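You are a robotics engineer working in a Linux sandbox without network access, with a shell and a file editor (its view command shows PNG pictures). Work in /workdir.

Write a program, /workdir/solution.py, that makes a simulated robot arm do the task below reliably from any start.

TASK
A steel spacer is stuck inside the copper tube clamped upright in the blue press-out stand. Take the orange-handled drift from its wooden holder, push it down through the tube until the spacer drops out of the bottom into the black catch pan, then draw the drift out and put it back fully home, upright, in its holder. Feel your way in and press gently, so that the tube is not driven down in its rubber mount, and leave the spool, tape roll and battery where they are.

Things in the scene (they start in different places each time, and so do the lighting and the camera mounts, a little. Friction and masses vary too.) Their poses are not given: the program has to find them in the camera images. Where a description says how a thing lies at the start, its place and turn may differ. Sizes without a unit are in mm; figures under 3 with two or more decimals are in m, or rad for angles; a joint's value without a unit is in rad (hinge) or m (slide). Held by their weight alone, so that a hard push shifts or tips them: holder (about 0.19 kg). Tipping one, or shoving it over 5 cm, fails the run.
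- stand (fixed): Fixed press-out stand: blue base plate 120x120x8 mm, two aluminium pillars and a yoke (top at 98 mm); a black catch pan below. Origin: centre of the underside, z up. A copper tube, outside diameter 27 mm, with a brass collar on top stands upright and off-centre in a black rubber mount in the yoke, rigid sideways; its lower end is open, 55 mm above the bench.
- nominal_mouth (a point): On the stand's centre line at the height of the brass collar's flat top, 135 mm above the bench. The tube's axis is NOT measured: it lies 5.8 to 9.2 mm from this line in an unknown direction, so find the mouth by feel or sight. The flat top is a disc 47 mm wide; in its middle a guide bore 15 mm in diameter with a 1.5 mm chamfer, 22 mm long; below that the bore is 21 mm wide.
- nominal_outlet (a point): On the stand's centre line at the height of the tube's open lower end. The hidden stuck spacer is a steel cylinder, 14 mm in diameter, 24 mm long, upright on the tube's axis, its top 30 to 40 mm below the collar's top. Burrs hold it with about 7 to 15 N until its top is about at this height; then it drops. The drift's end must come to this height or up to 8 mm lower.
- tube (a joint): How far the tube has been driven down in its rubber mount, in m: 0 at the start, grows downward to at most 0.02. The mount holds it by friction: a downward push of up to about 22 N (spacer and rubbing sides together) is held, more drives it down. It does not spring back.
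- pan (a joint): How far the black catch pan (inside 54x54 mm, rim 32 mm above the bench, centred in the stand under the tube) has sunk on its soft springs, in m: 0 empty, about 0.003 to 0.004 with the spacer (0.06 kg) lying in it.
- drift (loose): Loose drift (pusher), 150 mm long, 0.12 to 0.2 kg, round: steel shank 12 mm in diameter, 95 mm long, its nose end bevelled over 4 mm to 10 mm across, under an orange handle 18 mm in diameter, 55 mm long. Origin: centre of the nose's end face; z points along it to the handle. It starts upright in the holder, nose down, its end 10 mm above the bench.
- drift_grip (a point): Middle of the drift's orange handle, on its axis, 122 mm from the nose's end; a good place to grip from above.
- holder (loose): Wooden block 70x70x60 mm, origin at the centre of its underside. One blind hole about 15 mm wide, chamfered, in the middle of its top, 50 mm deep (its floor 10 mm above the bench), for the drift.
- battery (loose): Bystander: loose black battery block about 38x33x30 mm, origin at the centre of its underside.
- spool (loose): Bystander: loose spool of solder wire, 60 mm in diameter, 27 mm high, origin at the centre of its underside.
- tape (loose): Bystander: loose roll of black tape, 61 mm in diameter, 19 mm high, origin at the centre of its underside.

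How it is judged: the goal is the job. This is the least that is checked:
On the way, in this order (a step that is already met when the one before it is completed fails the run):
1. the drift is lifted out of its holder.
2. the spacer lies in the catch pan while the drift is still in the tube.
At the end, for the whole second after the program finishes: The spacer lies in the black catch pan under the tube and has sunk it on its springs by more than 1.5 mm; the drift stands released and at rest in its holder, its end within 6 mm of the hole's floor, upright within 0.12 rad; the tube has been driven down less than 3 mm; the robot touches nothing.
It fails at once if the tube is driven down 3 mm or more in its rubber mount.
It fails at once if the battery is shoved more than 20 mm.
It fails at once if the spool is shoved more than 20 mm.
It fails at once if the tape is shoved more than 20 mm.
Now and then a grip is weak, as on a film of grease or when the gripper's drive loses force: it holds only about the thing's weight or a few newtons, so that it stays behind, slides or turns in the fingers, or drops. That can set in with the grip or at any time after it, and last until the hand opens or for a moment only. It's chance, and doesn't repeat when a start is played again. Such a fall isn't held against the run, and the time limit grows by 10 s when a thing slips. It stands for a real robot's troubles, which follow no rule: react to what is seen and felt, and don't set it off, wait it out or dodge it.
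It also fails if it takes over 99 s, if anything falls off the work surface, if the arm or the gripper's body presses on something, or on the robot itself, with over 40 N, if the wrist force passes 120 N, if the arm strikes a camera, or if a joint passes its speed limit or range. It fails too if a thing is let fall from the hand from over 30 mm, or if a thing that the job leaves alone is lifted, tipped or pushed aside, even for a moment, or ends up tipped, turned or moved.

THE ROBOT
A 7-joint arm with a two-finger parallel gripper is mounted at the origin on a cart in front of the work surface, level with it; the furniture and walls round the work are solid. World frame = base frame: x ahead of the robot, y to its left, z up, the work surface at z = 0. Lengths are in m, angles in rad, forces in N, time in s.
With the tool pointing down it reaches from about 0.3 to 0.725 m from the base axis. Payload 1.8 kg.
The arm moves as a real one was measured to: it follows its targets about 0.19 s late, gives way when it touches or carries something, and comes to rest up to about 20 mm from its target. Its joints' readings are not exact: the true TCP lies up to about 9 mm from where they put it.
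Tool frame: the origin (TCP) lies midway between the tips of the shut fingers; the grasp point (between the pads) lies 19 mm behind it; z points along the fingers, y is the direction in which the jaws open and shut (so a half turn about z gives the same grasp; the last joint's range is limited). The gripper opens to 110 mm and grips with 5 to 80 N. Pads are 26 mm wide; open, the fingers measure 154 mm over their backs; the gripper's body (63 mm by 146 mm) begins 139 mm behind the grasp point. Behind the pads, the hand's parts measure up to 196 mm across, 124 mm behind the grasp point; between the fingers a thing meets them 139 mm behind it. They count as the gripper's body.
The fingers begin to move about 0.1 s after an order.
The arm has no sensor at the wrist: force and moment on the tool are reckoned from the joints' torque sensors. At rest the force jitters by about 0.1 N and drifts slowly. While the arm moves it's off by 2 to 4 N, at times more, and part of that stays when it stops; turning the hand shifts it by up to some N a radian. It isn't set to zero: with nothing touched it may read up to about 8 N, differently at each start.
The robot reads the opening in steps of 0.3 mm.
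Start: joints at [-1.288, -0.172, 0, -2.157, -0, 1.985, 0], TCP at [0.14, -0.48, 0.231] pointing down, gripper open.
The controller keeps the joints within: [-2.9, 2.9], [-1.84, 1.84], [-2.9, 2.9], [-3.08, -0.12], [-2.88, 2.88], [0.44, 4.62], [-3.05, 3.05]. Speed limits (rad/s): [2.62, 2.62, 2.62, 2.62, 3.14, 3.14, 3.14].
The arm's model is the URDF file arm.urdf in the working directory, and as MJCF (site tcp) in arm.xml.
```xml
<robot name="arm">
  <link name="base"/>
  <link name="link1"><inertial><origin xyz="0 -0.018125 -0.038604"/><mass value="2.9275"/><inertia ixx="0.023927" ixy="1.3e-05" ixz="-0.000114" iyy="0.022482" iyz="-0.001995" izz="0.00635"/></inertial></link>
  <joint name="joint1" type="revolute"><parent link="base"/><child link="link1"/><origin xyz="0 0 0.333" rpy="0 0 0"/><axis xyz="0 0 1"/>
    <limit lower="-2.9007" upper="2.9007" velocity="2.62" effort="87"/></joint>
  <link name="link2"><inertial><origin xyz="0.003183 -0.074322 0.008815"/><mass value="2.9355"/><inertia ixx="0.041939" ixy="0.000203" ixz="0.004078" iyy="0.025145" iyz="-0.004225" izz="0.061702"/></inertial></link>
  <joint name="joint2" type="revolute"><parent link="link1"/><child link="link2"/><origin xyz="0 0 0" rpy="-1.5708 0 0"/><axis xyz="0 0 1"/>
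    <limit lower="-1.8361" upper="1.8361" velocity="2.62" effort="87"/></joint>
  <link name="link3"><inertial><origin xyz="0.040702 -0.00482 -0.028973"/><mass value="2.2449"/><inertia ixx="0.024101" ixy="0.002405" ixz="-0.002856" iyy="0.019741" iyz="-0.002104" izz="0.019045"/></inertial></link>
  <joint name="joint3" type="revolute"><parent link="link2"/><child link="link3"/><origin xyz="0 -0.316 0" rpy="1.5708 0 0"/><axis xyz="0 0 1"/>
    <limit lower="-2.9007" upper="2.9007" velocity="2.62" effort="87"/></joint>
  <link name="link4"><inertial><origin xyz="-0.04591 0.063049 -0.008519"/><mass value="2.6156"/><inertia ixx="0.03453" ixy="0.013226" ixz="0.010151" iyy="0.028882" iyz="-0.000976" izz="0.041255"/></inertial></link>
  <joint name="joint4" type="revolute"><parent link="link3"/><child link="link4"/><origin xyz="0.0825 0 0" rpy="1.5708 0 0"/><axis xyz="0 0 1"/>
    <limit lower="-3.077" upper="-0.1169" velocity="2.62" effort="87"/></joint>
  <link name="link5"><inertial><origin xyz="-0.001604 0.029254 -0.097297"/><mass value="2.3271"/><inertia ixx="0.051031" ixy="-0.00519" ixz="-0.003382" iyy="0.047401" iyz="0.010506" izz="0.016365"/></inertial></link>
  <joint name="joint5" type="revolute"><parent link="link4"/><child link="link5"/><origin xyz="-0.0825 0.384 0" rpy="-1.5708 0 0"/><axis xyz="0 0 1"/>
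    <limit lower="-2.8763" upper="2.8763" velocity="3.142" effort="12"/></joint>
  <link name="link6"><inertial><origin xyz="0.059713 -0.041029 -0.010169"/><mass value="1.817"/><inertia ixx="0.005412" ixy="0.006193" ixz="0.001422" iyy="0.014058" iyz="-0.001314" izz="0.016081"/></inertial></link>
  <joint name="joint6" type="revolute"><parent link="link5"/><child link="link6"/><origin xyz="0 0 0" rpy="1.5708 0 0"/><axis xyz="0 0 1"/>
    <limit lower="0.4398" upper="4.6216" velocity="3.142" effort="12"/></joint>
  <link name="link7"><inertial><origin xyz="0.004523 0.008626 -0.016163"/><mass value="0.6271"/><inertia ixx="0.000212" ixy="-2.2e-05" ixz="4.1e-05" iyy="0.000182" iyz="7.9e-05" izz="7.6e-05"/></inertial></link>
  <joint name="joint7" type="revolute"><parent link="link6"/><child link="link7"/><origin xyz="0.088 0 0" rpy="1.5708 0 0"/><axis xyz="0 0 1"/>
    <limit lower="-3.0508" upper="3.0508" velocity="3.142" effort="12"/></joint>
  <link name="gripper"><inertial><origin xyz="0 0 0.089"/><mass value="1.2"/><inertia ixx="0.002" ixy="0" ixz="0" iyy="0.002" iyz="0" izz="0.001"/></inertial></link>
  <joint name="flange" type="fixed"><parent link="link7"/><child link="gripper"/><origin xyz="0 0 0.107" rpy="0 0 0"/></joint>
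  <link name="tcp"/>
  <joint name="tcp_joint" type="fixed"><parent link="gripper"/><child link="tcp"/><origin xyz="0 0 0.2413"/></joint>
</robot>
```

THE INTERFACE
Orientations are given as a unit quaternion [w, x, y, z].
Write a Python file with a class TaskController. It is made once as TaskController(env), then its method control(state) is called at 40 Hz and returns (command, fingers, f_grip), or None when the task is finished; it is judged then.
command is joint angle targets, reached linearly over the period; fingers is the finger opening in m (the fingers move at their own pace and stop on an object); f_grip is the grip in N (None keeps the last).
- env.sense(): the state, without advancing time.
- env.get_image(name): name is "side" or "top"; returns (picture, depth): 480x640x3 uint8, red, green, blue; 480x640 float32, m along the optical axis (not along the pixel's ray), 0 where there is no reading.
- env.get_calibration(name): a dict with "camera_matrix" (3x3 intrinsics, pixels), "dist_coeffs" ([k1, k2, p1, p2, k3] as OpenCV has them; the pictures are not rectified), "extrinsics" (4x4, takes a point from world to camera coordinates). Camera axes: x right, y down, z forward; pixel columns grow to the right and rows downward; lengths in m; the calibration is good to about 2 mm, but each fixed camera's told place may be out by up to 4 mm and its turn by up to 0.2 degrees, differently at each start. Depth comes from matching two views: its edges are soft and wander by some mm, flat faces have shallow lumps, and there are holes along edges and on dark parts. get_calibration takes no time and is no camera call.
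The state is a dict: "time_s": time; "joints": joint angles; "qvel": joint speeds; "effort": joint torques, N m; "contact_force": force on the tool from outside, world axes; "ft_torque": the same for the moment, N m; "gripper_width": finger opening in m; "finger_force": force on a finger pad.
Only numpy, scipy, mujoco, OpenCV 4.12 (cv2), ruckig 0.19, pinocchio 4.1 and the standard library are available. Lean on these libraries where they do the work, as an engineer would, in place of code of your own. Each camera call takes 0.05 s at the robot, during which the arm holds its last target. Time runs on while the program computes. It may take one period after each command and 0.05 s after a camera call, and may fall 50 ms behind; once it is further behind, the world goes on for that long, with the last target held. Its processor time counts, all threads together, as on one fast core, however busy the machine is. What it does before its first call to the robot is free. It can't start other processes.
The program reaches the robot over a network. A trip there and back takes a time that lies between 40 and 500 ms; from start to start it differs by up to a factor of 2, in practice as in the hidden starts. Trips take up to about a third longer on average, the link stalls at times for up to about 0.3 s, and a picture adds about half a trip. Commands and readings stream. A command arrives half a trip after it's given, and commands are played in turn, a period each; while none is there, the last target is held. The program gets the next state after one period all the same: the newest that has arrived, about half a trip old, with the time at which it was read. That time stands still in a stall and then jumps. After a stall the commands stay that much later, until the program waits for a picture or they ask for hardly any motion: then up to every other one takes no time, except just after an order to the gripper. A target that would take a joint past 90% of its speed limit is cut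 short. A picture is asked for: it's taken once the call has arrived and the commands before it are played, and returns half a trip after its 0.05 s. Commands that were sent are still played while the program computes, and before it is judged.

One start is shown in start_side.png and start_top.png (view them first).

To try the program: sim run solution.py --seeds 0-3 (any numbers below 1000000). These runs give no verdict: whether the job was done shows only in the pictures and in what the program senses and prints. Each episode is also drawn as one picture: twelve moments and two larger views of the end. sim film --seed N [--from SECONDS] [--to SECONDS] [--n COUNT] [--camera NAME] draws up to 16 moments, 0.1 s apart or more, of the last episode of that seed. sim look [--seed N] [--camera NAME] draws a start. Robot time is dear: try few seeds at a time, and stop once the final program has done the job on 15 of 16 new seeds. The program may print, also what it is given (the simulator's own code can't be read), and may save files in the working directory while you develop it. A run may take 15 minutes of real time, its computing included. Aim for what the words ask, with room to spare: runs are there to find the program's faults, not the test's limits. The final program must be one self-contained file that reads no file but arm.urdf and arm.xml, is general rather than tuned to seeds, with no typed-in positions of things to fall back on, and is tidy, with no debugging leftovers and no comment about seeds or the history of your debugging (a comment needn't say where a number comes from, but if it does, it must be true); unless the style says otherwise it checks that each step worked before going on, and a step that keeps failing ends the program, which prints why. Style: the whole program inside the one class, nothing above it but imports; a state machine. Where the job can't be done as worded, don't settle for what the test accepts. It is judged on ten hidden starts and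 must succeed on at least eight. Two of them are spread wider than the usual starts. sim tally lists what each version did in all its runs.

View /workdir/start_side.png

View /workdir/start_top.png

```bash
cd /workdir; ls -la; cat arm.xml; sim --help; nproc; python -V
```

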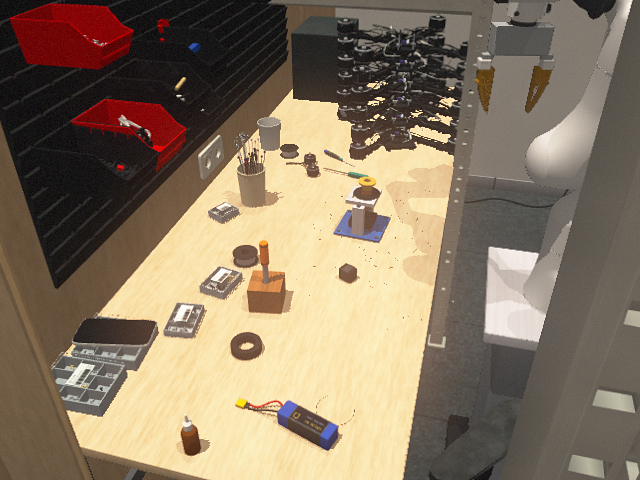

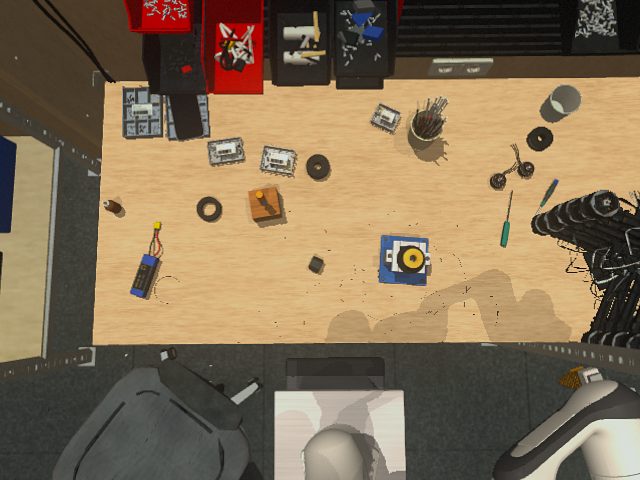

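```text
total 980
drwxr-xr-x  3 agent agent   4096 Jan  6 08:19 .
drwxr-xr-x 23 root  root    4096 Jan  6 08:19 ..
-rw-r--r--  1 agent agent   3548 Jan  1  1970 arm.urdf
-rw-r--r--  1 agent agent   2519 Jan  1  1970 arm.xml
drwxr-xr-x  2 agent agent   4096 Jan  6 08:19 pics
-rw-r--r--  1 agent agent 520542 Jan  1  1970 start_side.png
-rw-r--r--  1 agent agent 454974 Jan  1  1970 start_top.png
<mujoco model="arm">
  <compiler angle="radian" eulerseq="XYZ"/>
  <worldbody>
    <body name="link1" pos="0 0 0.333" euler="0 0 0">
      <joint name="joint1" axis="0 0 1" range="-2.9007 2.9007" armature="0.254"/>
      <inertial pos="0 -0.018125 -0.038604" mass="2.9275" fullinertia="0.023927 0.022482 0.00635 1.3e-05 -0.000114 -0.001995"/>
      <body name="link2" pos="0 0 0" euler="-1.5708 0 0">
        <joint name="joint2" axis="0 0 1" range="-1.8361 1.8361" armature="0.169"/>
        <inertial pos="0.003183 -0.074322 0.008815" mass="2.9355" fullinertia="0.041939 0.025145 0.061702 0.000203 0.004078 -0.004225"/>
        <body name="link3" pos="0 -0.316 0" euler="1.5708 0 0">
          <joint name="joint3" axis="0 0 1" range="-2.9007 2.9007" armature="0.118"/>
          <inertial pos="0.040702 -0.00482 -0.028973" mass="2.2449" fullinertia="0.024101 0.019741 0.019045 0.002405 -0.002856 -0.002104"/>
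          <body name="link4" pos="0.0825 0 0" euler="1.5708 0 0">
            <joint name="joint4" axis="0 0 1" range="-3.077 -0.1169" armature="0.106"/>
            <inertial pos="-0.04591 0.063049 -0.008519" mass="2.6156" fullinertia="0.03453 0.028882 0.041255 0.013226 0.010151 -0.000976"/>
            <body name="link5" pos="-0.0825 0.384 0" euler="-1.5708 0 0">
              <joint name="joint5" axis="0 0 1" range="-2.8763 2.8763" armature="0.0643"/>
              <inertial pos="-0.001604 0.029254 -0.097297" mass="2.3271" fullinertia="0.051031 0.047401 0.016365 -0.00519 -0.003382 0.010506"/>
              <body name="link6" pos="0 0 0" euler="1.5708 0 0">
                <joint name="joint6" axis="0 0 1" range="0.4398 4.6216" armature="0.0464"/>
                <inertial pos="0.059713 -0.041029 -0.010169" mass="1.817" fullinertia="0.005412 0.014058 0.016081 0.006193 0.001422 -0.001314"/>
                <body name="link7" pos="0.088 0 0" euler="1.5708 0 0">
                  <joint name="joint7" axis="0 0 1" range="-3.0508 3.0508" armature="0.0324"/>
                  <inertial pos="0.004523 0.008626 -0.016163" mass="0.6271" fullinertia="0.000212 0.000182 7.6e-05 -2.2e-05 4.1e-05 7.9e-05"/>
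                  <body name="gripper" pos="0 0 0.107" euler="0 0 0">
                    <inertial pos="0 0 0.089" mass="1.2" diaginertia="0.002 0.002 0.001"/>
                    <site name="tcp" pos="0 0 0.2413"/>
                  </body>
                </body>
              </body>
            </body>
          </body>
        </body>
      </body>
    </body>
  </worldbody>
</mujoco>usage: sim [-h] {run,look,film,tally} ...

positional arguments:
  {run,look,film,tally}

options:
  -h, --help            show this help message and exit
4
Python 3.13.15
```

```bash
cd /workdir; for c in run look film tally; do sim $c --help; done; ls pics; sim tally
```

```text
usage: sim run [-h] [--seeds SEEDS] [--film] program

positional arguments:
  program

options:
  -h, --help     show this help message and exit
  --seeds SEEDS
  --film
usage: sim look [-h] [--seed SEED] [--camera CAMERA]

options:
  -h, --help       show this help message and exit
  --seed SEED
  --camera CAMERA
usage: sim film [-h] [--seed SEED] [--from START] [--to STOP] [--n N]
                [--camera CAMERA]

options:
  -h, --help       show this help message and exit
  --seed SEED
  --from START
  --to STOP
  --n N
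  --camera CAMERA
usage: sim tally [-h] [program]

positional arguments:
  program

options:
  -h, --help  show this help message and exit
no runs yet
```

```bash
cd /workdir; mkdir -p d; cat > grab.py <<'E'
import numpy as np, pickle, time, os
class TaskController:
    def __init__(s, env):
        s.env=env; out={}
        out['s0']=env.sense()
        for n in ('top','side'):
            out[n]=[env.get_image(n) for _ in range(3)]
            out[n+'_c']=env.get_calibration(n)
        out['s1']=env.sense()
        print(out['s0'],out['s1']['time_s'])
        k=len([f for f in os.listdir('/workdir/d') if f.startswith('g')])
        pickle.dump(out,open(f'/workdir/d/g{k}.pk','wb'))
    def control(s,st): return None
E
sim run grab.py --seeds 0-5; ls d pics
```

```text
seed 0: ran (2.54 s)
  peaks (forces smoothed over 0.04 s; joint_speed as a share of its limit): {'wrist_N': 0.05, 'joint_speed': 0.0}
  printed:
    {'time_s': 0.0, 'joints': array([-1.28801159e+00, -1.70498003e-01,  2.23204896e-05, -2.15827555e+00,
           -1.41723055e-07,  1.98534537e+00,  2.20515015e-05]), 'qvel': array([-0.00108387, -0.00036789, -0.00086229,  0.00071782,  0.00066532,
            0.00166138, -0.00027558]), 'effort': array([ -1.95692284, -30.23055458,  -2.13175076,  29.17161457,
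             0.30883232,   4.01608135,   0.23027978]), 'contact_force': array([ 2.69709319,  3.50823744, -5.76941125]), 'ft_torque': array([ 0.57513211, -0.16783233,  0.16532583]), 'finger_force': 0.0, 'gripper_width': 0.11039999999999998} 1.1833
seed 1: ran (3.23 s)
  peaks (forces smoothed over 0.04 s; joint_speed as a share of its limit): {'wrist_N': 0.06, 'joint_speed': 0.0}
  printed:
    {'time_s': 0.0, 'joints': array([-1.28799750e+00, -1.70485094e-01,  2.67650742e-06, -2.15828958e+00,
            3.83735904e-06,  1.98538262e+00, -5.79022769e-06]), 'qvel': array([-9.15045861e-04,  6.08712475e-05,  1.34040001e-03,  1.71659659e-03,
            8.10246877e-04,  7.85033284e-04,  5.51829622e-05]), 'effort': array([  0.60005202, -28.55783508,   0.44941111,  25.36277956,
             0.84034662,   2.39331709,   0.06260515]), 'contact_force': array([ 0.05951502, -4.53916766, -1.5199539 ]), 'ft_torque': array([ 0.00777235, -0.00845796,  0.00436569]), 'finger_force': 0.0, 'gripper_width': 0.11039999999999998} 1.8417
seed 2: ran (2.58 s)
  peaks (forces smoothed over 0.04 s; joint_speed as a share of its limit): {'wrist_N': 0.05, 'joint_speed': 0.0}
  printed:
    {'time_s': 0.0, 'joints': array([-1.28797854e+00, -1.70484612e-01,  1.17359621e-05, -2.15827687e+00,
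           -1.14877177e-05,  1.98539393e+00,  3.59715448e-06]), 'qvel': array([ 0.00079035,  0.00052151,  0.00078575, -0.00012386,  0.00066772,
            0.00019594, -0.0003017 ]), 'effort': array([  0.15097437, -29.91602732,   0.04638766,  27.80633896,
             0.42131661,   3.10614003,   0.10437729]), 'contact_force': array([-0.21663493, -0.74748041, -5.26908454]), 'ft_torque': array([ 0.11126153, -0.40288338,  0.05080384]), 'finger_force': 0.0, 'gripper_width': 0.11039999999999998} 1.2167
seed 3: ran (2.55 s)
  peaks (forces smoothed over 0.04 s; joint_speed as a share of its limit): {'wrist_N': 0.05, 'joint_speed': 0.0}
  printed:
    {'time_s': 0.0, 'joints': array([-1.28799220e+00, -1.70487146e-01, -2.33291015e-06, -2.15827847e+00,
            2.27954309e-05,  1.98537520e+00,  8.03882663e-06]), 'qvel': array([ 0.0001877 ,  0.00074937, -0.00013397,  0.00014495,  0.00010838,
           -0.00079379, -0.00045226]), 'effort': array([ -1.15759353, -26.24195919,  -1.3583118 ,  24.59759608,
             0.54279435,   2.53866418,   0.14744265]), 'contact_force': array([2.01911987, 0.78553277, 1.73873747]), 'ft_torque': array([-0.02154693, -0.14076177,  0.07969938]), 'finger_force': 0.0, 'gripper_width': 0.11039999999999998} 1.1917
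seed 4: ran (3.18 s)
  peaks (forces smoothed over 0.04 s; joint_speed as a share of its limit): {'wrist_N': 0.06, 'joint_speed': 0.0}
  printed:
    {'time_s': 0.0, 'joints': array([-1.28799418e+00, -1.70484501e-01,  7.75835572e-06, -2.15826717e+00,
            6.77566305e-06,  1.98537424e+00, -2.25282843e-05]), 'qvel': array([-0.00026316, -0.00040243, -0.00043616,  0.00099011,  0.00055118,
           -0.00032258, -0.00045525]), 'effort': array([  2.73926937, -27.8357662 ,   2.50682738,  26.19922323,
             2.04224216,   2.91510606,   0.32026058]), 'contact_force': array([-5.92519575, -1.21754313, -1.37728824]), 'ft_torque': array([-0.22779221,  0.83519844,  0.2842826 ]), 'finger_force': 0.0, 'gripper_width': 0.11039999999999998} 1.7833
seed 5: ran (2.78 s)
  peaks (forces smoothed over 0.04 s; joint_speed as a share of its limit): {'wrist_N': 0.06, 'joint_speed': 0.0}
  printed:
    {'time_s': 0.0, 'joints': array([-1.28799114e+00, -1.70499437e-01,  4.09572802e-06, -2.15829995e+00,
            9.45149618e-06,  1.98535654e+00, -2.67945768e-05]), 'qvel': array([-0.00049563, -0.00091315,  0.00044495,  0.00069982,  0.00061728,
           -0.00154744, -0.00112463]), 'effort': array([  1.012868  , -26.97303052,   0.76088085,  23.95165972,
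             1.03218953,   1.14800411,  -0.45625981]), 'contact_force': array([ 0.10577612, -3.87277695, -1.00927671]), 'ft_torque': array([-1.33973251,  0.10093408, -0.51656597]), 'finger_force': 0.0, 'gripper_width': 0.11039999999999998} 1.4083
6 run
d:
g0.pk
g1.pk
g2.pk
g3.pk
g4.pk
g5.pk

pics:
```

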